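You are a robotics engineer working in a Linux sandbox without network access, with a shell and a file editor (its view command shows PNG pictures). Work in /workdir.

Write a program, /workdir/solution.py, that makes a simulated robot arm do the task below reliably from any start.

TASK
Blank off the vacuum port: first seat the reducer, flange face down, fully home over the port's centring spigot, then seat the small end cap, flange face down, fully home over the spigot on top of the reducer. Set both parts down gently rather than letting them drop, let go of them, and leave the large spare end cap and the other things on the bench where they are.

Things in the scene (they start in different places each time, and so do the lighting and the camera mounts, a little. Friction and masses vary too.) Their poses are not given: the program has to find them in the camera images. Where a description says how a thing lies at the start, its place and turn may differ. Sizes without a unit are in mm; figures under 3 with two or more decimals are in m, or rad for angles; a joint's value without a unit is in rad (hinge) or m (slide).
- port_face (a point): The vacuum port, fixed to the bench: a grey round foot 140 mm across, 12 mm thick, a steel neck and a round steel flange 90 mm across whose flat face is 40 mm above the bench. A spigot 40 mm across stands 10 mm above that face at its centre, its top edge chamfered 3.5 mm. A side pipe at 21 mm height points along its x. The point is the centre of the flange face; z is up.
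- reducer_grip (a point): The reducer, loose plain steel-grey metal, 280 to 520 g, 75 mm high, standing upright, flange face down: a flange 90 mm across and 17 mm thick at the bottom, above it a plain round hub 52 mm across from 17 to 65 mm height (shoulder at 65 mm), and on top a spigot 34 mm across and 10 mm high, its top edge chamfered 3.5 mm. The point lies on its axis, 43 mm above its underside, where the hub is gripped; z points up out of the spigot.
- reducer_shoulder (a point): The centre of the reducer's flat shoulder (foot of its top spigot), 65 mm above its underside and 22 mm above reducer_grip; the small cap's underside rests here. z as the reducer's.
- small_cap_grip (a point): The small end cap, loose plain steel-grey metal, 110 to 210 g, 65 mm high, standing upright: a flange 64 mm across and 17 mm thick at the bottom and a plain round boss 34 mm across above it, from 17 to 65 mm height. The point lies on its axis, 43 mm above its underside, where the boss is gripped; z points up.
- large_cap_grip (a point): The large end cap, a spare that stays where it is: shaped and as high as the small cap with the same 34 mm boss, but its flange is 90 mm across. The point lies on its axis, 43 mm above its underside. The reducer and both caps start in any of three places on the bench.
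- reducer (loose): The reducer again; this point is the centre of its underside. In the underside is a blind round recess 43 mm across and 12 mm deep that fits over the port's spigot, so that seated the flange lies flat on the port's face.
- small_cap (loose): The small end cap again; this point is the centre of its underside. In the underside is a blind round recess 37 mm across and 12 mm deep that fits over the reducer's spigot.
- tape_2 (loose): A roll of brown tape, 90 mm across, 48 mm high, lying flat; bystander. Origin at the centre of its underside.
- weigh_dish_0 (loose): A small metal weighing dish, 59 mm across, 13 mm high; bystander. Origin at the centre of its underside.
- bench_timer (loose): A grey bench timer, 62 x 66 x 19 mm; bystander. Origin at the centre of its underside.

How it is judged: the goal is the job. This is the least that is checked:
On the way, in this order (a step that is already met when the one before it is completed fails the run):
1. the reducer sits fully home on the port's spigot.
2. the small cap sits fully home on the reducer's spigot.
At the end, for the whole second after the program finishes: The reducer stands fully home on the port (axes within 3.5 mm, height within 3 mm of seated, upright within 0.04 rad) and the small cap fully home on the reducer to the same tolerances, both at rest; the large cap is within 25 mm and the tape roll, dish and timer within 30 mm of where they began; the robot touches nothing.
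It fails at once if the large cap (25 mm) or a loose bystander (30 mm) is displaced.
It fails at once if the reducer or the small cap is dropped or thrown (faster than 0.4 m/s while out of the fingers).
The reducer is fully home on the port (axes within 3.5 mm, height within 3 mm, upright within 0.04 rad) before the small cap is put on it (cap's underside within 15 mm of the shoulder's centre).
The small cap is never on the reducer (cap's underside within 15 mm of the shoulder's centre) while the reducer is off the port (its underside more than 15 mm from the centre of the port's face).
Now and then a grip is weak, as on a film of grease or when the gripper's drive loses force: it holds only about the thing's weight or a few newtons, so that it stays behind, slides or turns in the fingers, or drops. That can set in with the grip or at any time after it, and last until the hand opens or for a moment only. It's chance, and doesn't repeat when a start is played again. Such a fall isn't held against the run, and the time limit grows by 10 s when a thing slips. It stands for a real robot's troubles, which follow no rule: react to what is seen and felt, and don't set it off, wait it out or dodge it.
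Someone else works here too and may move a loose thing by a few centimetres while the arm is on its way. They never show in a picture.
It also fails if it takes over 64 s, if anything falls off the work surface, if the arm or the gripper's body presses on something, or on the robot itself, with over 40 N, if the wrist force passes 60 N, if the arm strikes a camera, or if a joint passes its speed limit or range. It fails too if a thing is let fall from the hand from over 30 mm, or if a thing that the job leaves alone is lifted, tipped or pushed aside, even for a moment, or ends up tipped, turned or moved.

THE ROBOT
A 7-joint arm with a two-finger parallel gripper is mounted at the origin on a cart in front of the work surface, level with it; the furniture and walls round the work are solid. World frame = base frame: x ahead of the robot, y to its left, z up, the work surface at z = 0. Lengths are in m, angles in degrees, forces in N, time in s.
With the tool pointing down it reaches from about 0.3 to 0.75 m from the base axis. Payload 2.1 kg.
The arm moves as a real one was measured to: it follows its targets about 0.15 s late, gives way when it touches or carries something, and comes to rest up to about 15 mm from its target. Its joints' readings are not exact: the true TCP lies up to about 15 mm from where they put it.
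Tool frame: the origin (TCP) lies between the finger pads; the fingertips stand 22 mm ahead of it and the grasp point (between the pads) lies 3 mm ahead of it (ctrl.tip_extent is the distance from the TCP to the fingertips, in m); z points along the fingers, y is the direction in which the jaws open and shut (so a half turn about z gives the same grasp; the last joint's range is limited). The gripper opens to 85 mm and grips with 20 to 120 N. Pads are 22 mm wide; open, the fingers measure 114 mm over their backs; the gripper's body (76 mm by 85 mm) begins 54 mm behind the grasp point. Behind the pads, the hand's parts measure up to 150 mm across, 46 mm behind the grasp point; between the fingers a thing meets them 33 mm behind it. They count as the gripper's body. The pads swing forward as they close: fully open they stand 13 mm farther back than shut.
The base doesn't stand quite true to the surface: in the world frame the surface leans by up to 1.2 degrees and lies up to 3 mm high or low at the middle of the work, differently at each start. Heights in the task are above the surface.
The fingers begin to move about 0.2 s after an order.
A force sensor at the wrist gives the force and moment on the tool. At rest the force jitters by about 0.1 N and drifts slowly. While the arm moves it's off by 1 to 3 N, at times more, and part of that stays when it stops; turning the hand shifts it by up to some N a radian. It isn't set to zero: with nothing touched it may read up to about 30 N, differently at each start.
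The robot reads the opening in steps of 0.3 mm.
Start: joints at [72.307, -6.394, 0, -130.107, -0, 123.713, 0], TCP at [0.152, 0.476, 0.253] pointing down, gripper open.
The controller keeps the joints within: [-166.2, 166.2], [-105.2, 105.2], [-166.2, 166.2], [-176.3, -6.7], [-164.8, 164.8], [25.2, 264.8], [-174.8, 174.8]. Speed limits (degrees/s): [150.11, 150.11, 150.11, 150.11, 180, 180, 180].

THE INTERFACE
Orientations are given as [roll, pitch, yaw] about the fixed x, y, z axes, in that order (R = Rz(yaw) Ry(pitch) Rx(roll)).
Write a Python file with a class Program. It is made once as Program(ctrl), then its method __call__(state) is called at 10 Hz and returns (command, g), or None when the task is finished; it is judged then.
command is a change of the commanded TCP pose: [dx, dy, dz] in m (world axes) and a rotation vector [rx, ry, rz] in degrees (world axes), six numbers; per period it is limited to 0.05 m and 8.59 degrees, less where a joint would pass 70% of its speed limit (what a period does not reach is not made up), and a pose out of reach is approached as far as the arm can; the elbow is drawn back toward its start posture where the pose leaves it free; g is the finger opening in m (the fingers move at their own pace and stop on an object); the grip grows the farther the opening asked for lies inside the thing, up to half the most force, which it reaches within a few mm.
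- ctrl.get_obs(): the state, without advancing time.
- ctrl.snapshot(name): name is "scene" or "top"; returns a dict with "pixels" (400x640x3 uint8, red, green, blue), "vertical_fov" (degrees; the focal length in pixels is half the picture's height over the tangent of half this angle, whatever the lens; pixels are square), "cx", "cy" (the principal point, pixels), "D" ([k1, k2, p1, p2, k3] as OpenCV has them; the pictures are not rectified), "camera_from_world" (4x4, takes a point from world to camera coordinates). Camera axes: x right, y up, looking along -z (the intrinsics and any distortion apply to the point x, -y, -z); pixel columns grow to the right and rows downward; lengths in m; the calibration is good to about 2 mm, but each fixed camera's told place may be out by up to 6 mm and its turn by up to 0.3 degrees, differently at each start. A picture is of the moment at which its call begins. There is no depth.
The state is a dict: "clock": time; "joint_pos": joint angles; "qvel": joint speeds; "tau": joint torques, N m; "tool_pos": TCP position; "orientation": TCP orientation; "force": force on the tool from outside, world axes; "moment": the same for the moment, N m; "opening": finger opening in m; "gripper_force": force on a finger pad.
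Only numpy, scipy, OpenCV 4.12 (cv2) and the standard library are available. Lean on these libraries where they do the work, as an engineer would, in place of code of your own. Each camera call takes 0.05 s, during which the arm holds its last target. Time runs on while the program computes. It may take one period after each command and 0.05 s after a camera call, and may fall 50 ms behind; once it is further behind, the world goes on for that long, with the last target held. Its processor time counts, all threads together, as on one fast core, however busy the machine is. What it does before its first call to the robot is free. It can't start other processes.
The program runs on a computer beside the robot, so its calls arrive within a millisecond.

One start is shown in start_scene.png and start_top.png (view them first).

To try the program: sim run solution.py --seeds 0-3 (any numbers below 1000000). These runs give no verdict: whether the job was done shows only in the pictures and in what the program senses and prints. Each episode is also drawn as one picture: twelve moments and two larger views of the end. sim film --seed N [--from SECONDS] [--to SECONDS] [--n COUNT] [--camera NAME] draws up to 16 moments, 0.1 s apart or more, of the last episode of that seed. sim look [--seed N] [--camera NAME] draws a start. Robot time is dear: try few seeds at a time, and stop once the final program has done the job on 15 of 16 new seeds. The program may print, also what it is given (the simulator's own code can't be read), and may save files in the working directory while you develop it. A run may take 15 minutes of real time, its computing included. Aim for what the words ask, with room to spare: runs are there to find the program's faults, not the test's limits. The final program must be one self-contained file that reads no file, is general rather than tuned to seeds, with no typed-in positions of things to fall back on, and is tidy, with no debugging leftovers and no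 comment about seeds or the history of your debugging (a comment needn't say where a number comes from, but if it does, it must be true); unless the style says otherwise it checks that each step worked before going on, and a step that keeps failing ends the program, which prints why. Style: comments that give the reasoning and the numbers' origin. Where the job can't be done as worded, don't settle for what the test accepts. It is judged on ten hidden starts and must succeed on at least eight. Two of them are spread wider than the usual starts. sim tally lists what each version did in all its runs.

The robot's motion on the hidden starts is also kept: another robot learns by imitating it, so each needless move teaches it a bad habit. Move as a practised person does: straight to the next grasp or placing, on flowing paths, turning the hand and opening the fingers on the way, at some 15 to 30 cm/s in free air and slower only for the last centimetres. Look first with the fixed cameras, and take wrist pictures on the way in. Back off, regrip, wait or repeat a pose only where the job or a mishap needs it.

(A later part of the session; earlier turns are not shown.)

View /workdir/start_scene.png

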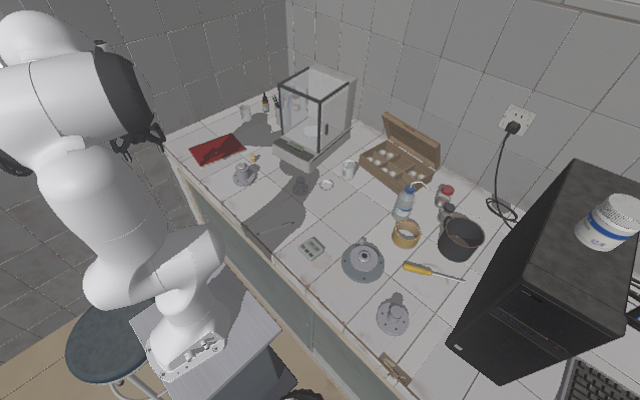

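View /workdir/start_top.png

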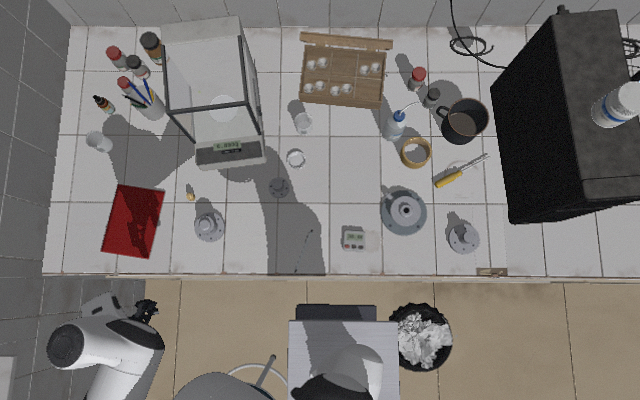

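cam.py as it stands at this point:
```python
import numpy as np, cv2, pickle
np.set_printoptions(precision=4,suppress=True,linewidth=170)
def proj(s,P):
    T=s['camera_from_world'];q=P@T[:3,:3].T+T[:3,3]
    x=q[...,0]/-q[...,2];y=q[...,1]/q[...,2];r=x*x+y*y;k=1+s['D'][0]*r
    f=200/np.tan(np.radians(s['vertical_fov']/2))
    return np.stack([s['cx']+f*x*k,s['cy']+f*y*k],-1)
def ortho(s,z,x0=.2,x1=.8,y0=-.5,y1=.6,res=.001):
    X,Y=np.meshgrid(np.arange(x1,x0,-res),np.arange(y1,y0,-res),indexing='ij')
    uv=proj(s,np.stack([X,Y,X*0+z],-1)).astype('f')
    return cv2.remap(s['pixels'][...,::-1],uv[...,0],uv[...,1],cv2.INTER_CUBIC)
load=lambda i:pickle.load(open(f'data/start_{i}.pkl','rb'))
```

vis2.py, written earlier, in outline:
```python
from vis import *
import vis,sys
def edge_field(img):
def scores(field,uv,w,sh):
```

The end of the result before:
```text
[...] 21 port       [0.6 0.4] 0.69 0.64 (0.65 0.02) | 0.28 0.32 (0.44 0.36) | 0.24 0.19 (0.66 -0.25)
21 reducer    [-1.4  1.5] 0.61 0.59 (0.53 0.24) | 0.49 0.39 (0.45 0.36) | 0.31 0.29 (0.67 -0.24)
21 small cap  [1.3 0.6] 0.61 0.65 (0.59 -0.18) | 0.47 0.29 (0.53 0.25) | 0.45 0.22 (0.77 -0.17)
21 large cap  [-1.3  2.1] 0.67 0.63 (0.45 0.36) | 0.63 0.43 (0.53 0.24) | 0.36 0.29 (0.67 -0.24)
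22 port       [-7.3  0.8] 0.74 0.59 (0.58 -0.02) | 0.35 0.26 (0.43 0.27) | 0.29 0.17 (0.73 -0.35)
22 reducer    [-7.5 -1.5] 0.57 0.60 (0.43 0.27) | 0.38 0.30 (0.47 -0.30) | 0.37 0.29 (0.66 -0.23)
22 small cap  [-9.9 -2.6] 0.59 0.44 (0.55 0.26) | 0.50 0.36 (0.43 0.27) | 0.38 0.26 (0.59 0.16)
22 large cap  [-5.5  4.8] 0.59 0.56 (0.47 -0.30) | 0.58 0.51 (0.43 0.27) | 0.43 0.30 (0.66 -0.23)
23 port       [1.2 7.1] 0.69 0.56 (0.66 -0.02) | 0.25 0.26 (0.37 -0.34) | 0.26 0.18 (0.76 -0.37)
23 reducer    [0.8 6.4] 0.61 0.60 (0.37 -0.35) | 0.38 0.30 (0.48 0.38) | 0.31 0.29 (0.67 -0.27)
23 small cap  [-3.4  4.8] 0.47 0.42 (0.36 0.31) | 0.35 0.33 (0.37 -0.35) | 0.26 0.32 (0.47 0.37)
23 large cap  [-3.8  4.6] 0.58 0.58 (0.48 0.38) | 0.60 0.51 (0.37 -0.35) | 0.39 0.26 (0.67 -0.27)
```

```bash
cd /workdir; cat > exp1.py <<'E'
import numpy as np, pickle
from scipy.spatial.transform import Rotation as Rot
class Program:
    def __init__(s, ctrl): s.c=ctrl; s.g=None; s.log=[]; s.shots=[]; s.open=.085
    def __call__(s, st):
        s.st=st
        if s.g is None: s.p=np.array([.152,.476,.253]); s.yaw=72.307; s.g=s.run()
        r=next(s.g,None)
        s.log.append((st,s.p.copy(),s.yaw,s.open))
        if r is None: pickle.dump((s.log,s.shots),open('data/exp1.pkl','wb'))
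        return r
    def snap(s): s.shots.append((s.c.get_obs(),s.c.snapshot('scene'),s.c.get_obs(),s.c.snapshot('top')))
    def go(s,p,yaw,T,hold=6):
        p0,y0=s.p.copy(),s.yaw;n=int(T*10)
        for i in range(1,n+1+hold):
            u=min(i/n,1);u=u*u*(3-2*u);q=p0+(np.array(p)-p0)*u;y=y0+(yaw-y0)*u
            c=np.r_[q-s.p,0,0,y-s.yaw];s.p=q;s.yaw=y
            yield c,s.open
        s.snap()
    def run(s):
        s.snap()
        yield from s.go([.36,.42,.2],45,1.5)
        yield from s.go([.49,.36,.13],45,1.2,15)
        yield from s.go([.49,.36,.13],-30,1.5)
        yield from s.go([.558,.195,.13],-30,1.2)
        yield from s.go([.558,.195,.13],45,1.5)
        yield from s.go([.536,.035,.13],45,1.2)
        yield from s.go([.536,.035,.13],-45,1.5)
        yield from s.go([.45,-.1,.13],-45,1.2)
        yield from s.go([.36,-.29,.12],-120,1.5)
        for y in range(-90,91,30): yield from s.go([.36,-.29,.12],y,.7,4)
        s.open=.052
        for y in (60,20,-25,-70): yield from s.go([.36,-.29,.12],y,.9,4)
        s.open=.034
        for y in (-70,-25,20): yield from s.go([.36,-.29,.12],y,.9,4)
        yield from s.go([.5,0,.13],0,2)
        for d in ([.01,0,0],[-.02,0,0],[.01,0,0],[0,.01,0],[0,-.02,0],[0,.01,0],[0,0,.01],[0,0,-.02]):
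            yield from s.go(s.p+d,0,1.2,5)
E
sim run exp1.py --seeds 0; python3 -c "
from cam import *
log,sh=pickle.load(open('data/exp1.pkl','rb'))
for st,p,y,o in log[:70]+log[-170:]: print('%.2f'%st['clock'],p,((st['tool_pos']-p)*1e3).round(1),'%.1f'%y,st['orientation'].round(2),st['force'].round(1),st['moment'].round(2))
" | awk 'NR%2==0'; python3 -c "
from cam import *
log,sh=pickle.load(open('data/exp1.pkl','rb'))
T=[]
for a,s,b,t in sh[:24]:
  for x in (s,t):
    u,v=proj(x,a['tool_pos']+[0,0,.02]);T.append(cv2.resize(cv2.getRectSubPix(x['pixels'],(111,111),(int(u),int(v)))[...,::-1],None,fx=2,fy=2,interpolation=2))
cv2.imwrite('a.png',np.vstack([np.hstack(T[i:i+8]) for i in range(0,48,8)]))
"
```

View /workdir/a.png

```text
seed 0: ran (56.27 s, 0.07 s of it while the program computed)
  peaks (forces smoothed over 0.04 s; joint_speed as a share of its limit): {'wrist_N': 1.16, 'joint_speed': 0.47}
seed 0 drawn, picture: /workdir/pics/film_25_0.png
1 run
0.20 [0.1621 0.4733 0.2504] [-10.2   3.    0.5] 71.0 [180.     0.26  72.31] [ 2.4  4.8 -8.2] [ 0.13 -0.15 -0.06]
0.40 [0.1885 0.4662 0.2437] [-33.3   8.9   6.9] 67.5 [-179.98    0.3    71.91] [ 0.8  5.3 -7.4] [ 0.16 -0.05 -0.06]
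0.60 [0.2252 0.4563 0.2343] [-46.5  10.   11.3] 62.7 [-179.85    0.79   69.  ] [ 1.2  4.8 -8. ] [ 0.13 -0.11 -0.05]
0.80 [0.2664 0.4452 0.2239] [-51.7   9.8  12.1] 57.3 [-179.74    0.83   64.7 ] [ 1.9  5.3 -8.7] [ 0.14 -0.15 -0.05]
1.00 [0.3061 0.4345 0.2137] [-51.6   7.2  10.7] 52.1 [-179.77    0.61   60.01] [ 2.9  4.9 -9. ] [ 0.12 -0.15 -0.06]
1.20 [0.3384 0.4258 0.2055] [-43.1   3.8   9.6] 47.8 [179.98   0.44  55.32] [ 4.   5.5 -8.5] [ 0.11 -0.19 -0.05]
1.40 [0.3573 0.4207 0.2007] [-27.4  -0.6   5.4] 45.3 [179.54   0.44  50.97] [ 3.5  5.7 -8.7] [ 0.12 -0.18 -0.05]
1.60 [0.36 0.42 0.2 ] [-7.6 -5.  -0.5] 45.0 [179.34   0.55  47.9 ] [ 3.9  5.1 -8.2] [ 0.1  -0.21 -0.05]
1.80 [0.36 0.42 0.2 ] [-0.9 -4.9 -2.7] 45.0 [179.32   0.59  46.75] [ 3.4  4.7 -8.4] [ 0.13 -0.16 -0.04]
2.00 [0.36 0.42 0.2 ] [-1.6 -3.8 -2.4] 45.0 [179.34   0.55  46.58] [ 3.4  4.6 -8.2] [ 0.13 -0.15 -0.06]
2.20 [0.3626 0.4188 0.1986] [-4.2 -2.6 -1.1] 45.0 [179.39   0.56  46.52] [ 3.2  4.6 -8.4] [ 0.12 -0.15 -0.06]
2.50 [0.3803 0.4106 0.1891] [-21.1   4.9   8.3] 45.0 [179.44   0.57  46.4 ] [ 2.7  4.9 -8.2] [ 0.16 -0.13 -0.05]
2.70 [0.4089 0.3974 0.1737] [-38.4  10.4  18.7] 45.0 [179.35   0.56  45.07] [ 2.5  5.4 -8.4] [ 0.14 -0.1  -0.05]
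2.90 [0.4411 0.3826 0.1563] [-43.9  11.   21.5] 45.0 [179.07   0.52  44.42] [ 3.4  4.  -7.6] [ 0.14 -0.12 -0.04]
3.10 [0.4697 0.3694 0.1409] [-40.3   8.7  19. ] 45.0 [179.06   0.57  44.31] [ 4.1  5.5 -7.7] [ 0.11 -0.15 -0.05]
3.30 [0.4874 0.3612 0.1314] [-28.2   3.4  12. ] 45.0 [179.11   0.65  44.31] [ 3.7  3.9 -8.6] [ 0.1  -0.18 -0.05]
3.50 [0.49 0.36 0.13] [-9.3 -4.5  1.3] 45.0 [179.1    0.78  44.33] [ 4.3  4.5 -8.9] [ 0.11 -0.2  -0.06]
3.70 [0.49 0.36 0.13] [-2.  -5.5 -2.8] 45.0 [179.05   0.82  44.39] [ 3.6  4.2 -8.4] [ 0.1  -0.18 -0.05]
3.90 [0.49 0.36 0.13] [-2.9 -2.5 -2.3] 45.0 [179.21   0.71  44.62] [ 3.3  4.3 -8.4] [ 0.12 -0.14 -0.04]
4.10 [0.49 0.36 0.13] [-2.8 -2.7 -2.5] 45.0 [179.39   0.7   44.53] [ 3.4  4.4 -8.2] [ 0.11 -0.15 -0.05]
4.30 [0.49 0.36 0.13] [-3.1 -2.3 -2.6] 45.0 [179.57   0.68  44.52] [ 3.5  4.4 -8.2] [ 0.11 -0.16 -0.06]
4.50 [0.49 0.36 0.13] [-3.3 -1.8 -2.7] 45.0 [179.73   0.66  44.52] [ 3.5  4.4 -8.3] [ 0.11 -0.17 -0.05]
4.70 [0.49 0.36 0.13] [-3.5 -1.5 -2.7] 45.0 [179.88   0.64  44.5 ] [ 3.3  4.4 -8.1] [ 0.1  -0.16 -0.06]
4.90 [0.49 0.36 0.13] [-3.7 -1.2 -2.8] 45.0 [-179.98    0.62   44.49] [ 3.4  4.4 -8.2] [ 0.1  -0.16 -0.05]
5.20 [0.49 0.36 0.13] [-3.8 -0.9 -2.9] 41.4 [-179.82    0.6    44.47] [ 3.2  4.3 -8.3] [ 0.09 -0.16 -0.05]
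5.40 [0.49 0.36 0.13] [-3.4 -1.4 -2.9] 31.8 [-179.82    0.6    43.69] [ 3.2  4.7 -8.7] [ 0.08 -0.18 -0.05]
5.60 [0.49 0.36 0.13] [-3.4 -1.5 -2.9] 18.6 [-179.89    0.62   37.07] [ 3.4  4.4 -7.8] [ 0.1  -0.16 -0.06]
5.80 [0.49 0.36 0.13] [-2.8 -2.2 -2.8] 3.8 [179.9   0.6  25.7] [ 4.2  3.8 -7.9] [ 0.09 -0.15 -0.05]
6.00 [0.49 0.36 0.13] [-2.  -3.  -2.3] -10.6 [179.48   0.38  11.76] [ 4.9  4.1 -7.6] [ 0.09 -0.16 -0.04]
6.20 [0.49 0.36 0.13] [-2.  -2.6 -1.6] -22.2 [179.38   0.12  -2.65] [ 3.9  2.9 -7.8] [ 0.09 -0.17 -0.03]
6.40 [0.49 0.36 0.13] [-1.7 -2.6 -1.2] -29.0 [179.39  -0.08 -15.39] [ 3.9  2.5 -8.6] [ 0.07 -0.14 -0.03]
6.60 [0.49 0.36 0.13] [-1.7 -2.7 -1.4] -30.0 [179.4   -0.18 -24.28] [ 3.8  1.9 -8.4] [ 0.08 -0.14 -0.03]
6.80 [0.49 0.36 0.13] [-1.7 -2.7 -1.5] -30.0 [179.41  -0.21 -27.74] [ 3.7  2.1 -8.2] [ 0.08 -0.14 -0.01]
7.00 [0.49 0.36 0.13] [-1.7 -2.7 -1.5] -30.0 [179.41  -0.22 -28.39] [ 3.8  2.4 -8.2] [ 0.08 -0.14 -0.01]
7.20 [0.4913 0.3568 0.13  ] [-3.2  0.7 -1.5] -30.0 [179.41  -0.2  -28.57] [ 3.9  2.3 -8.2] [ 0.08 -0.15 -0.01]
37.10 [ 0.36 -0.29  0.12] [-3.7  3.7 -1.4] 18.5 [-179.36    0.48    1.94] [ 4.3  2.4 -7.7] [ 0.04 -0.11 -0.04]
37.30 [ 0.36 -0.29  0.12] [-3.7  3.7 -1.4] 20.0 [-179.27    0.34   13.85] [ 4.2  3.4 -8.4] [ 0.06 -0.11 -0.04]
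37.50 [ 0.36 -0.29  0.12] [-3.5  3.9 -1.4] 20.0 [-179.25    0.28   18.88] [ 4.2  3.3 -8.2] [ 0.05 -0.12 -0.05]
37.70 [ 0.361  -0.2879  0.1201] [-4.3  2.  -1.5] 19.9 [-179.24    0.27   19.71] [ 3.9  3.6 -8.1] [ 0.05 -0.13 -0.05]
38.00 [ 0.3685 -0.2724  0.1206] [-11.4 -12.9  -2. ] 18.8 [-179.24    0.26   19.92] [ 3.8  3.7 -8.1] [ 0.03 -0.11 -0.05]
38.20 [ 0.3819 -0.2447  0.1216] [-18.5 -32.6  -3. ] 16.9 [-179.23    0.25   20.71] [ 3.4  2.9 -7.2] [-0.02 -0.1  -0.03]
38.40 [ 0.3994 -0.2083  0.1228] [-20.3 -45.1  -5. ] 14.4 [-179.14    0.36   19.79] [ 3.5  2.3 -7.5] [-0.   -0.12 -0.05]
38.60 [ 0.4195 -0.1667  0.1243] [-21.3 -50.6  -7.8] 11.5 [-179.01    0.6    17.8 ] [ 3.3  3.3 -9.3] [ 0.01 -0.14 -0.04]
38.80 [ 0.4405 -0.1233  0.1257] [-22.  -52.6  -7.8] 8.5 [-179.22    0.59   15.21] [ 5.3  3.6 -7.7] [ 0.03 -0.16 -0.03]
39.00 [ 0.4606 -0.0817  0.1272] [-24.6 -48.9  -7.5] 5.6 [-179.44    0.52   12.31] [ 4.3  3.7 -7.9] [ 0.05 -0.14 -0.04]
39.20 [ 0.4781 -0.0453  0.1284] [-23.9 -42.4  -3.5] 3.1 [-179.79   -0.17    9.29] [ 2.9  4.2 -8.9] [ 0.07 -0.11 -0.04]
39.40 [ 0.4915 -0.0176  0.1294] [-19.5 -31.8  -0.2] 1.2 [-179.74   -0.99    6.41] [ 3.8  2.7 -7.3] [ 0.06 -0.11 -0.05]
39.60 [ 0.499  -0.0021  0.1299] [-11.6 -17.7  -0.9] 0.1 [-179.52   -1.37    4.11] [ 4.2  4.  -7.8] [ 0.09 -0.1  -0.03]
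39.80 [0.5  0.   0.13] [-2.1 -1.5 -1.9] 0.0 [-179.32   -1.53    2.58] [ 3.5  3.2 -8.6] [ 0.08 -0.11 -0.03]
40.00 [0.5  0.   0.13] [ 1.   3.4 -2.5] 0.0 [-179.21   -1.4     1.97] [ 4.3  3.7 -8.2] [ 0.06 -0.11 -0.03]
40.20 [0.5  0.   0.13] [ 0.9  1.1 -2.7] 0.0 [-179.29   -1.35    1.74] [ 4.2  3.2 -7.9] [ 0.03 -0.09 -0.03]
40.40 [0.5002 0.     0.13  ] [ 0.7  1.4 -2.8] 0.0 [-179.36   -1.34    1.81] [ 4.2  3.4 -7.9] [ 0.05 -0.09 -0.03]
40.70 [0.5016 0.     0.13  ] [-0.5  1.2 -2.8] 0.0 [-179.44   -1.34    1.82] [ 4.2  3.2 -7.8] [ 0.07 -0.09 -0.03]
40.90 [0.5038 0.     0.13  ] [-2.   1.  -2.3] 0.0 [-179.51   -1.39    1.82] [ 4.   3.4 -7.9] [ 0.05 -0.08 -0.03]
41.10 [0.5062 0.     0.13  ] [-2.7  0.9 -1.8] 0.0 [-179.55   -1.43    1.83] [ 3.9  3.2 -7.8] [ 0.04 -0.09 -0.04]
41.30 [0.5084 0.     0.13  ] [-2.5  0.9 -1.9] 0.0 [-179.55   -1.44    1.83] [ 4.4  3.2 -8.2] [ 0.04 -0.09 -0.03]
41.50 [0.5098 0.     0.13  ] [-1.4  0.9 -2.1] 0.0 [-179.56   -1.43    1.83] [ 3.9  3.4 -8.4] [ 0.05 -0.1  -0.03]
41.70 [0.51 0.   0.13] [ 0.1  0.8 -2.2] 0.0 [-179.58   -1.41    1.83] [ 4.1  3.3 -8.1] [ 0.06 -0.09 -0.04]
41.90 [0.51 0.   0.13] [ 0.7  0.7 -2.3] 0.0 [-179.62   -1.38    1.84] [ 4.1  3.1 -8. ] [ 0.05 -0.08 -0.04]
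42.10 [0.51 0.   0.13] [ 0.7  0.5 -2.4] 0.0 [-179.68   -1.37    1.84] [ 4.1  3.2 -8.1] [ 0.05 -0.08 -0.03]
42.40 [0.5085 0.     0.13  ] [ 2.2  0.4 -2.4] 0.0 [-179.74   -1.36    1.86] [ 4.1  3.2 -8.1] [ 0.06 -0.08 -0.03]
42.60 [0.5048 0.     0.13  ] [ 5.6  0.2 -2.6] 0.0 [-179.78   -1.31    1.85] [ 4.1  3.  -8.1] [ 0.05 -0.09 -0.03]
42.80 [0.5  0.   0.13] [ 9.6  0.1 -2.9] 0.0 [-179.81   -1.12    1.86] [ 4.3  3.3 -7.9] [ 0.07 -0.11 -0.03]
43.00 [0.4952 0.     0.13  ] [12.5 -0.  -4.3] 0.0 [-179.84   -0.85    1.86] [ 4.4  3.3 -7.6] [ 0.05 -0.12 -0.03]
43.20 [0.4915 0.     0.13  ] [12.1 -0.2 -7. ] 0.0 [-179.87   -0.42    1.86] [ 4.4  3.6 -8.2] [ 0.07 -0.11 -0.04]
43.40 [0.49 0.   0.13] [ 9.6 -0.4 -7.1] 0.0 [-179.94   -0.27    1.87] [ 4.5  3.1 -8.3] [ 0.07 -0.12 -0.04]
43.60 [0.49 0.   0.13] [ 6.7 -0.6 -6.1] 0.0 [179.98  -0.25   1.88] [ 4.2  3.2 -8.2] [ 0.07 -0.12 -0.04]
43.80 [0.49 0.   0.13] [ 6.1 -0.7 -5.9] 0.0 [179.95  -0.26   1.88] [ 4.   3.4 -8. ] [ 0.06 -0.13 -0.03]
44.00 [0.4902 0.     0.13  ] [ 5.9 -0.8 -5.9] 0.0 [179.93  -0.25   1.88] [ 4.2  3.2 -8.1] [ 0.07 -0.13 -0.04]
44.30 [0.4916 0.     0.13  ] [ 4.5 -0.8 -5.9] 0.0 [179.9   -0.25   1.89] [ 4.1  3.2 -8.2] [ 0.06 -0.12 -0.03]
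44.50 [0.4938 0.     0.13  ] [ 2.3 -0.9 -5.9] 0.0 [179.89  -0.25   1.89] [ 4.2  3.2 -8.1] [ 0.07 -0.12 -0.03]
44.70 [0.4962 0.     0.13  ] [-0.2 -0.9 -5.9] 0.0 [179.87  -0.25   1.89] [ 4.1  3.3 -8.2] [ 0.06 -0.13 -0.03]
44.90 [0.4984 0.     0.13  ] [-2.  -0.9 -5.7] 0.0 [179.85  -0.28   1.89] [ 4.2  3.4 -8.1] [ 0.07 -0.12 -0.04]
45.10 [0.4998 0.     0.13  ] [-1.5 -1.  -4.3] 0.0 [179.83  -0.49   1.9 ] [ 4.   3.  -8.2] [ 0.06 -0.12 -0.04]
45.30 [0.5  0.   0.13] [-0.5 -1.  -3.4] 0.0 [179.81  -0.62   1.9 ] [ 3.9  3.3 -8.4] [ 0.07 -0.12 -0.03]
45.50 [0.5  0.   0.13] [-0.3 -1.1 -3.2] 0.0 [179.79  -0.65   1.9 ] [ 3.9  3.1 -8.3] [ 0.07 -0.11 -0.04]
45.70 [0.5  0.   0.13] [-0.3 -1.1 -3.2] 0.0 [179.78  -0.65   1.9 ] [ 4.   3.1 -8.1] [ 0.07 -0.11 -0.04]
46.00 [0.5    0.0007 0.13  ] [-0.3 -1.9 -3.2] 0.0 [179.76  -0.65   1.91] [ 4.   3.2 -8.2] [ 0.07 -0.1  -0.03]
46.20 [0.5    0.0026 0.13  ] [-0.3 -3.3 -3.2] 0.0 [179.76  -0.65   1.95] [ 4.1  2.9 -8.2] [ 0.05 -0.11 -0.03]
46.40 [0.5   0.005 0.13 ] [-0.3 -4.1 -3.2] 0.0 [179.76  -0.65   2.14] [ 4.1  3.4 -8.2] [ 0.07 -0.11 -0.03]
46.60 [0.5    0.0074 0.13  ] [-0.3 -4.2 -3.2] 0.0 [179.76  -0.65   2.31] [ 4.4  2.8 -7.8] [ 0.06 -0.12 -0.04]
46.80 [0.5    0.0093 0.13  ] [-0.3 -3.6 -3.2] 0.0 [179.76  -0.65   2.34] [ 4.1  3.2 -7.9] [ 0.08 -0.13 -0.03]
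47.00 [0.5  0.01 0.13] [-0.3 -2.3 -3.2] 0.0 [179.76  -0.65   2.34] [ 4.1  3.4 -8.2] [ 0.07 -0.11 -0.03]
47.20 [0.5  0.01 0.13] [-0.3 -1.3 -3.2] 0.0 [179.76  -0.66   2.33] [ 4.1  3.3 -8.1] [ 0.07 -0.11 -0.02]
47.40 [0.5  0.01 0.13] [-0.3 -1.4 -3.2] 0.0 [179.75  -0.66   2.32] [ 4.1  3.3 -7.9] [ 0.06 -0.11 -0.03]
47.60 [0.5    0.0096 0.13  ] [-0.3 -1.1 -3.2] 0.0 [179.74  -0.66   2.31] [ 4.1  3.2 -8. ] [ 0.07 -0.12 -0.03]
47.90 [0.5    0.0069 0.13  ] [-0.3  1.5 -3.2] 0.0 [179.73  -0.65   2.3 ] [ 4.4  3.4 -8.1] [ 0.08 -0.12 -0.03]
48.10 [0.5    0.0025 0.13  ] [-0.3  3.9 -3.2] 0.0 [179.71  -0.65   2.08] [ 4.3  3.3 -8.5] [ 0.08 -0.11 -0.04]
48.30 [ 0.5    -0.0025  0.13  ] [-0.2  5.  -3.2] 0.0 [179.67  -0.65   1.66] [ 4.1  3.2 -7.9] [ 0.08 -0.11 -0.03]
48.50 [ 0.5    -0.0069  0.13  ] [-0.2  5.1 -3.2] 0.0 [179.63  -0.65   1.18] [ 4.   3.2 -7.8] [ 0.08 -0.11 -0.04]
48.70 [ 0.5    -0.0096  0.13  ] [-0.3  3.8 -3.2] 0.0 [179.59  -0.65   0.74] [ 4.3  3.2 -8. ] [ 0.08 -0.12 -0.03]
48.90 [ 0.5  -0.01  0.13] [-0.3  1.5 -3.2] 0.0 [179.56  -0.65   0.44] [ 4.2  3.2 -8. ] [ 0.07 -0.11 -0.02]
49.10 [ 0.5  -0.01  0.13] [-0.3  0.9 -3.2] 0.0 [179.55  -0.65   0.37] [ 4.2  3.6 -8.1] [ 0.09 -0.11 -0.03]
49.30 [ 0.5  -0.01  0.13] [-0.3  0.9 -3.2] 0.0 [179.55  -0.65   0.37] [ 4.3  3.4 -7.9] [ 0.08 -0.13 -0.03]
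49.60 [ 0.5    -0.0093  0.13  ] [-0.3  0.1 -3.2] 0.0 [179.55  -0.65   0.37] [ 4.2  3.5 -8. ] [ 0.08 -0.11 -0.03]
49.80 [ 0.5    -0.0074  0.13  ] [-0.3 -1.7 -3.2] 0.0 [179.55  -0.65   0.37] [ 4.2  3.4 -8. ] [ 0.08 -0.12 -0.03]
50.00 [ 0.5   -0.005  0.13 ] [-0.3 -4.2 -3.2] 0.0 [179.55  -0.65   0.37] [ 4.2  3.4 -8. ] [ 0.09 -0.1  -0.03]
50.20 [ 0.5    -0.0026  0.13  ] [-0.3 -5.6 -3.2] 0.0 [179.55  -0.65   0.48] [ 4.   3.3 -8.2] [ 0.07 -0.1  -0.04]
50.40 [ 0.5    -0.0007  0.13  ] [-0.2 -4.7 -3.2] 0.0 [179.56  -0.65   0.79] [ 4.5  3.3 -8.2] [ 0.09 -0.12 -0.03]
50.60 [0.5  0.   0.13] [-0.2 -3.6 -3.2] 0.0 [179.57  -0.65   1.  ] [ 4.2  3.3 -7.9] [ 0.07 -0.1  -0.04]
50.80 [0.5  0.   0.13] [-0.2 -2.7 -3.2] 0.0 [179.57  -0.65   1.1 ] [ 4.1  3.1 -8.1] [ 0.06 -0.11 -0.04]
51.00 [0.5  0.   0.13] [-0.2 -2.6 -3.2] 0.0 [179.57  -0.65   1.11] [ 4.1  3.  -8. ] [ 0.07 -0.12 -0.04]
51.20 [0.5    0.     0.1302] [-0.2 -2.6 -3.4] 0.0 [179.57  -0.65   1.11] [ 4.1  3.  -8.2] [ 0.07 -0.12 -0.03]
51.50 [0.5    0.     0.1316] [-0.2 -2.6 -4.7] 0.0 [179.57  -0.65   1.11] [ 4.1  3.  -8.2] [ 0.06 -0.11 -0.04]
51.70 [0.5    0.     0.1338] [ 0.4 -2.6 -6.5] 0.0 [179.57  -0.72   1.11] [ 4.   2.8 -8. ] [ 0.07 -0.11 -0.03]
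51.90 [0.5    0.     0.1362] [ 1.7 -2.5 -7.9] 0.0 [179.56  -0.87   1.12] [ 3.9  3.1 -8.4] [ 0.07 -0.1  -0.03]
52.10 [0.5    0.     0.1384] [ 3.3 -2.5 -8.9] 0.0 [179.56  -1.04   1.12] [ 4.1  3.3 -8.3] [ 0.07 -0.1  -0.03]
52.30 [0.5    0.     0.1398] [ 4.4 -2.5 -9.1] 0.0 [179.56  -1.11   1.13] [ 4.1  2.9 -8.3] [ 0.07 -0.1  -0.04]
52.50 [0.5  0.   0.14] [ 4.5 -2.5 -7.6] 0.0 [179.55  -1.11   1.13] [ 4.2  2.9 -8.2] [ 0.07 -0.1  -0.03]
52.70 [0.5  0.   0.14] [ 4.3 -2.4 -6.8] 0.0 [179.55  -1.1    1.13] [ 4.2  3.1 -8.3] [ 0.07 -0.1  -0.04]
52.90 [0.5  0.   0.14] [ 4.3 -2.4 -6.8] 0.0 [179.55  -1.09   1.13] [ 4.2  3.  -8.3] [ 0.07 -0.1  -0.03]
53.20 [0.5    0.     0.1385] [ 4.3 -2.4 -5.3] 0.0 [179.55  -1.09   1.14] [ 4.3  3.  -8.4] [ 0.08 -0.1  -0.03]
53.40 [0.5    0.     0.1348] [ 4.3 -2.4 -1.6] 0.0 [179.55  -1.09   1.14] [ 4.3  3.  -8.4] [ 0.07 -0.1  -0.02]
53.60 [0.5  0.   0.13] [ 4.2 -2.4  3.2] 0.0 [179.55  -1.07   1.14] [ 4.3  3.1 -8.2] [ 0.07 -0.11 -0.03]
53.80 [0.5    0.     0.1252] [ 3.  -2.4  5.3] 0.0 [179.56  -0.76   1.14] [ 4.   3.3 -8.1] [ 0.08 -0.11 -0.02]
54.00 [0.5    0.     0.1215] [ 0.8 -2.4  3.6] 0.0 [179.58  -0.14   1.14] [ 4.   3.3 -8.3] [ 0.07 -0.13 -0.03]
54.20 [0.5  0.   0.12] [-0.9 -2.3  1. ] 0.0 [179.59   0.32   1.14] [ 4.1  3.1 -8. ] [ 0.08 -0.14 -0.03]
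54.40 [0.5  0.   0.12] [-1.7 -2.3 -0.9] 0.0 [179.6    0.54   1.14] [ 4.3  3.4 -7.9] [ 0.09 -0.14 -0.03]
54.60 [0.5  0.   0.12] [-1.8 -2.3 -1.1] 0.0 [179.6    0.56   1.14] [ 4.3  3.5 -7.8] [ 0.08 -0.15 -0.03]
54.80 [0.5  0.   0.12] [-1.8 -2.3 -1.1] 0.0 [179.6    0.56   1.14] [ 4.2  3.4 -7.8] [ 0.09 -0.15 -0.03]
```

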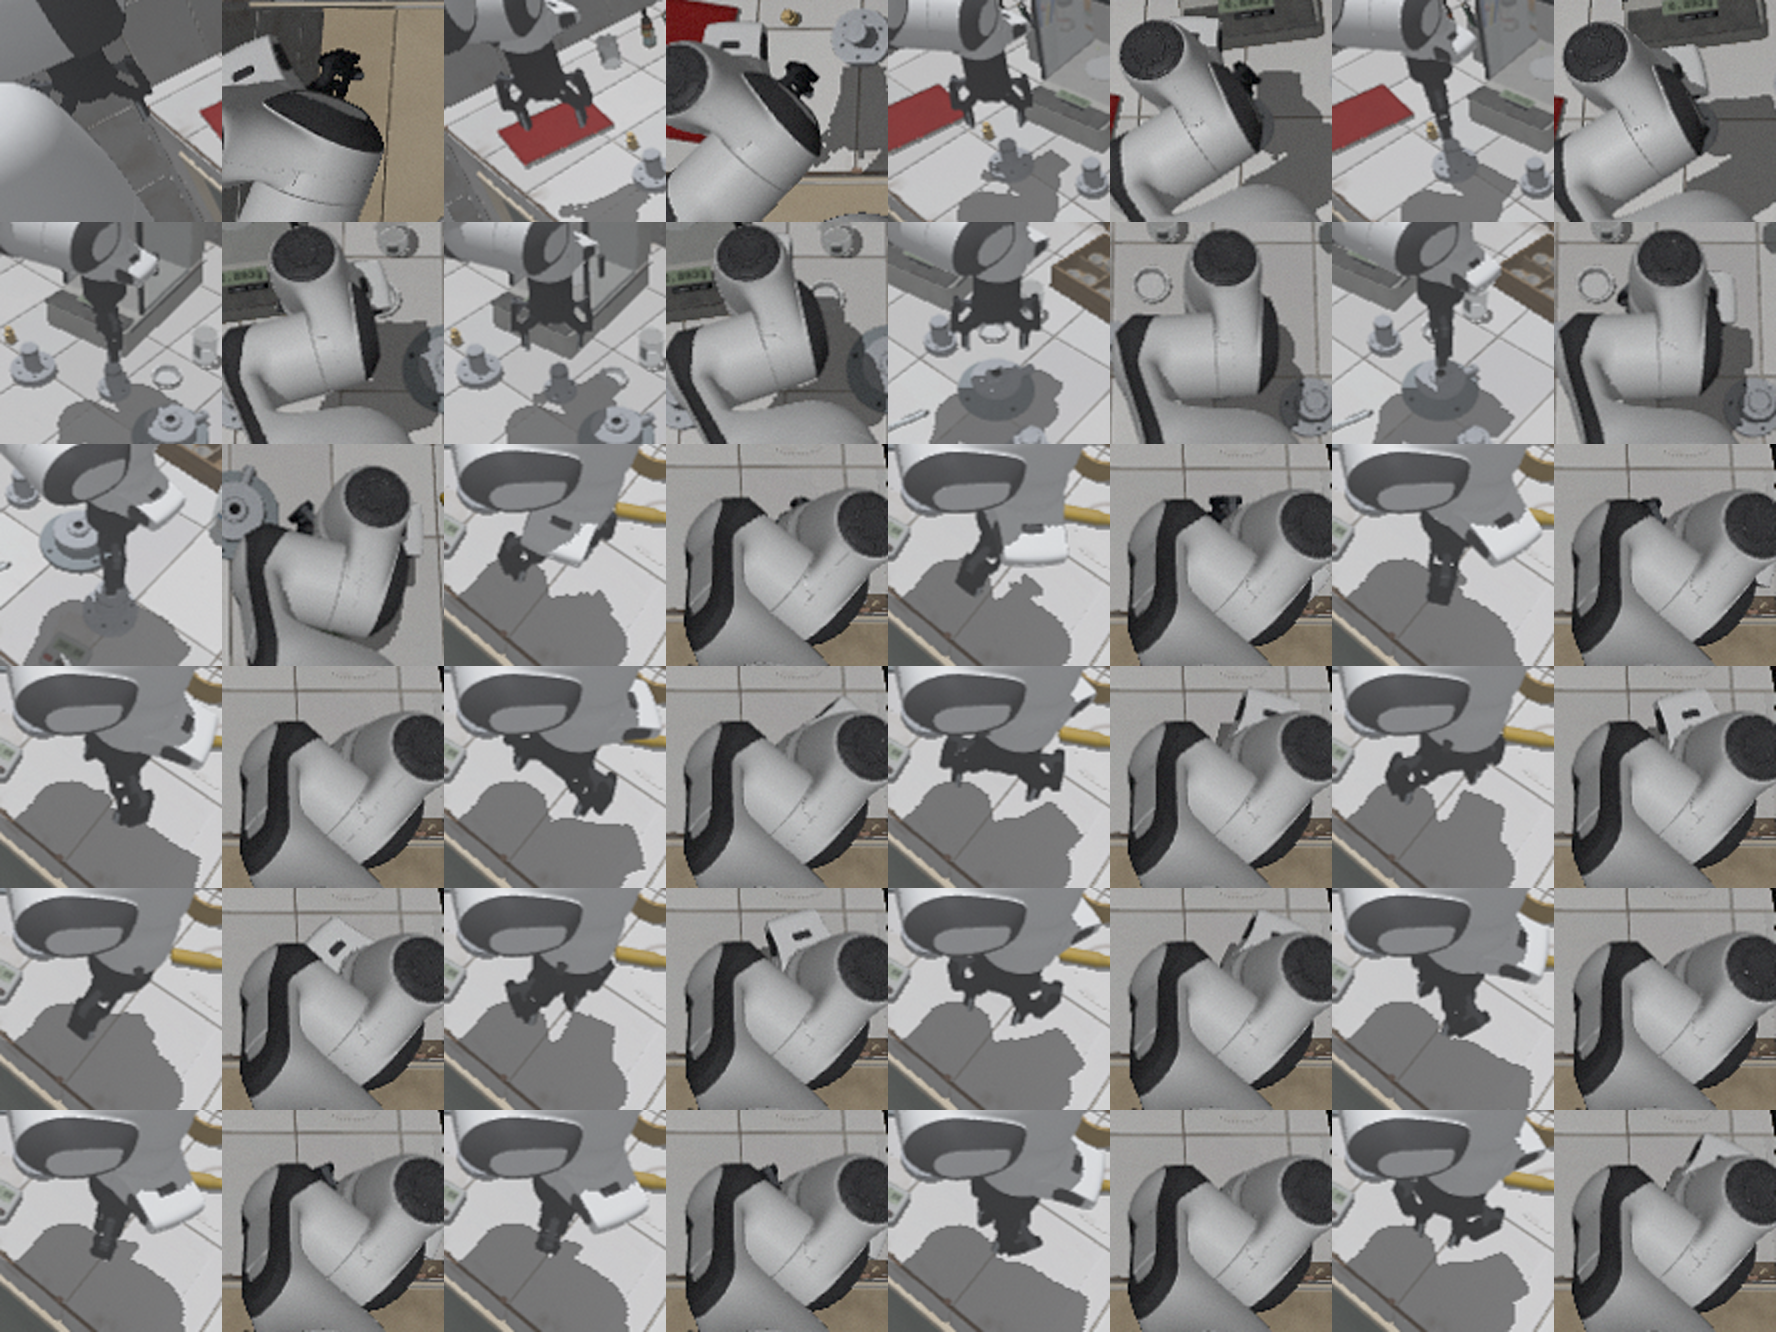

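```bash
cd /workdir; cat > hand.py <<'E'
from vis2 import *
from cam import *
from scipy.optimize import least_squares
DH=[(0,.333,0),(0,0,-90),(0,.316,90),(.0825,0,90),(-.0825,.384,-90),(0,0,90),(.088,0,90)]
def fk(q):
    R=np.eye(3);p=np.zeros(3);O=[];Z=[]
    for (a,d,al),t in zip(DH,q):
        p=p+R[:,0]*a;R=R@Rot.from_euler('XZ',[al,t],degrees=True).as_matrix();p=p+R[:,2]*d;O.append(p);Z.append(R[:,2])
    return np.array(O),np.array(Z),R
log,sh=pickle.load(open('data/exp1.pkl','rb'))
ori=lambda st:Rot.from_euler('xyz',st['orientation'],degrees=True).as_matrix()
for st in [sh[0][0],sh[5][0],sh[12][0],log[8][0],log[30][0]]:
    O,Z,R=fk(st['joint_pos']);print(R.T@(st['tool_pos']-O[6]),Rot.from_matrix(R.T@ori(st)).as_rotvec(degrees=True))
print([(round(l[0]['clock'],2),round(l[0]['opening'],4),l[3]) for l in log if 27.5<l[0]['clock']<29.8])
def bar(a,b,r,w):
    a=np.array(a);b=np.array(b);t=np.arange(8)*np.pi/4;c=r*np.c_[np.cos(t),np.sin(t)];return np.vstack([a+c,b+c]),w
def model(o,p):
    h=o*500;dy=h-42.7;ky=50.5+dy;kz=-79+np.sqrt(57.15**2-(ky-12.8)**2);dz=kz+36
    F=np.array([68.2+dy,-42+dz]);A=np.array([30.6,-85.5]);d=np.linalg.norm(F-A);an=np.arctan2(*(F-A)[::-1])-np.arccos((31.7**2+d*d-47.7**2)/(2*31.7*d));C=A+31.7*np.array([np.cos(an),np.sin(an)])
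    L=[(np.array([[h,9+dz],[h+p[0],9+dz],[h+p[0],-28+dz],[h,-28+dz]]),11),
       bar((ky,kz),(ky+p[1],kz+p[2]),p[3],p[4]),bar((ky,kz),F,p[5],p[6]),bar((12.8,-79),(ky,kz),p[7],p[8]),bar(C,F,p[9],p[10]),bar(A,C,p[11],p[12])]
    out=[]
    for yz,w in L:
        for s in(1,-1):out.append(np.vstack([np.c_[0*yz[:,0]+x,s*yz[:,0],yz[:,1]] for x in(w,-w)])/1e3)
    out.append(np.array([[sx*x,sy*y,z] for x,y,z in[(p[13],p[14],-51),(p[15],p[16],p[17]),(p[15],p[16],-90)] for sx in(1,-1) for sy in(1,-1)])/1e3)
    t=np.arange(16)*np.pi/8
    out.append(np.vstack([np.c_[p[18]*np.cos(t),p[18]*np.sin(t),0*t+z] for z in(p[19],-145)])/1e3)
    return out
p0=np.array([7.5,0,15,6,8,6,10,6,19,6,13,6,8,15,25,30,40,-75,37,-100.])
S=8;N=80
def render(v,st,p,o,sh):
    m=np.zeros((N*S,N*S),'u1')
    for P in model(st['opening'],p):
        uv=(v.project(P@ori(st).T+st['tool_pos']+sh)-o+.5)*S-.5
        cv2.fillConvexPoly(m,cv2.convexHull((uv*16).round().astype('i4')),255,8,4)
    return cv2.GaussianBlur(cv2.resize(m,(N,N),interpolation=cv2.INTER_AREA)/255.,(0,0),.7)
D=[]
for i in [1,2,5,6,7,8]+list(range(11,24)):
    st,s=sh[i][:2];v=View(s);o=(v.project(st['tool_pos']+.04*UP)-N/2).astype(int);im=v.img[o[1]:o[1]+N,o[0]:o[0]+N]
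    g=im.max(2).astype('f');bg=np.maximum(cv2.dilate(g,np.ones((3,3))),100);dk=cv2.GaussianBlur(np.clip((bg-g)/(bg-58),0,1),(0,0),.6)
    a=v.project(st['tool_pos']+.085*UP)-o;b=v.project(st['tool_pos'])-o;X,Y=np.meshgrid(range(N),range(N));mask=((X-a[0])*(b-a)[0]+(Y-a[1])*(b-a)[1])>0
    D.append((v,st,o,dk,mask,im,{1:0,2:0,5:1,6:1,7:1,8:2}.get(i,3)))
def res(x):
    return np.concatenate([((render(v,st,x[:20],o,x[20+3*k:23+3*k]/1e3)-dk)*m).ravel() for v,st,o,dk,m,im,k in D]+[(x[:20]-p0)*.15,x[20:]*.05])
def jac(x): return np.array([(res(x+e*.7)-res(x-e*.7))/1.4 for e in np.eye(len(x))]).T
r=least_squares(res,np.r_[p0,np.zeros(12)],jac,max_nfev=12);x=r.x;print(x[:20].round(1),x[20:].round(1))
T=[]
for v,st,o,dk,m,im,k in D[:18]:
    R=cv2.resize(render(v,st,x[:20],o,x[20+3*k:23+3*k]/1e3),None,fx=4,fy=4);I=cv2.resize(im[...,::-1],None,fx=4,fy=4,interpolation=2)
    cv2.drawContours(I,cv2.findContours((R>.5).astype('u1'),1,1)[0],-1,(0,255,0));T.append(I)
cv2.imwrite('a.png',np.vstack([np.hstack(T[i:i+6]) for i in(0,6,12)]))
E
time python3 hand.py
```

View /workdir/a.png

```text
[-0.     -0.      0.2584] [ 0. -0.  0.]
[ 0.     -0.      0.2584] [0. 0. 0.]
[ 0.     -0.      0.2584] [0. 0. 0.]
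[ 0.     -0.      0.2584] [ 0. -0. -0.]
[ 0.     -0.      0.2584] [0. 0. 0.]
[(27.6, 0.0851, 0.085), (27.7, 0.0851, 0.085), (27.8, 0.0851, 0.085), (27.9, 0.0851, 0.052), (28.1, 0.0851, 0.052), (28.2, 0.0851, 0.052), (28.3, 0.0729, 0.052), (28.4, 0.0586, 0.052), (28.5, 0.0519, 0.052), (28.6, 0.0519, 0.052), (28.7, 0.0519, 0.052), (28.8, 0.0519, 0.052), (28.9, 0.0519, 0.052), (29.0, 0.0519, 0.052), (29.1, 0.0519, 0.052), (29.2, 0.0519, 0.052), (29.3, 0.0519, 0.052), (29.5, 0.0519, 0.052), (29.6, 0.0519, 0.052), (29.7, 0.0519, 0.052)]
[   1.5    4.    29.8    2.2    8.4    6.3    6.     5.3   14.4    5.9   11.9    6.8    2.7    9.3   17.1   17.1   32.8  -67.1   36.9 -106.4] [-4.9  7.3 -1.9 -5.5  4.3 -0.3 -5.3  3.3  2.2 -0.8  4.5 -2.7]

real	0m31.737s
user	0m39.800s
sys	0m0.688s
```

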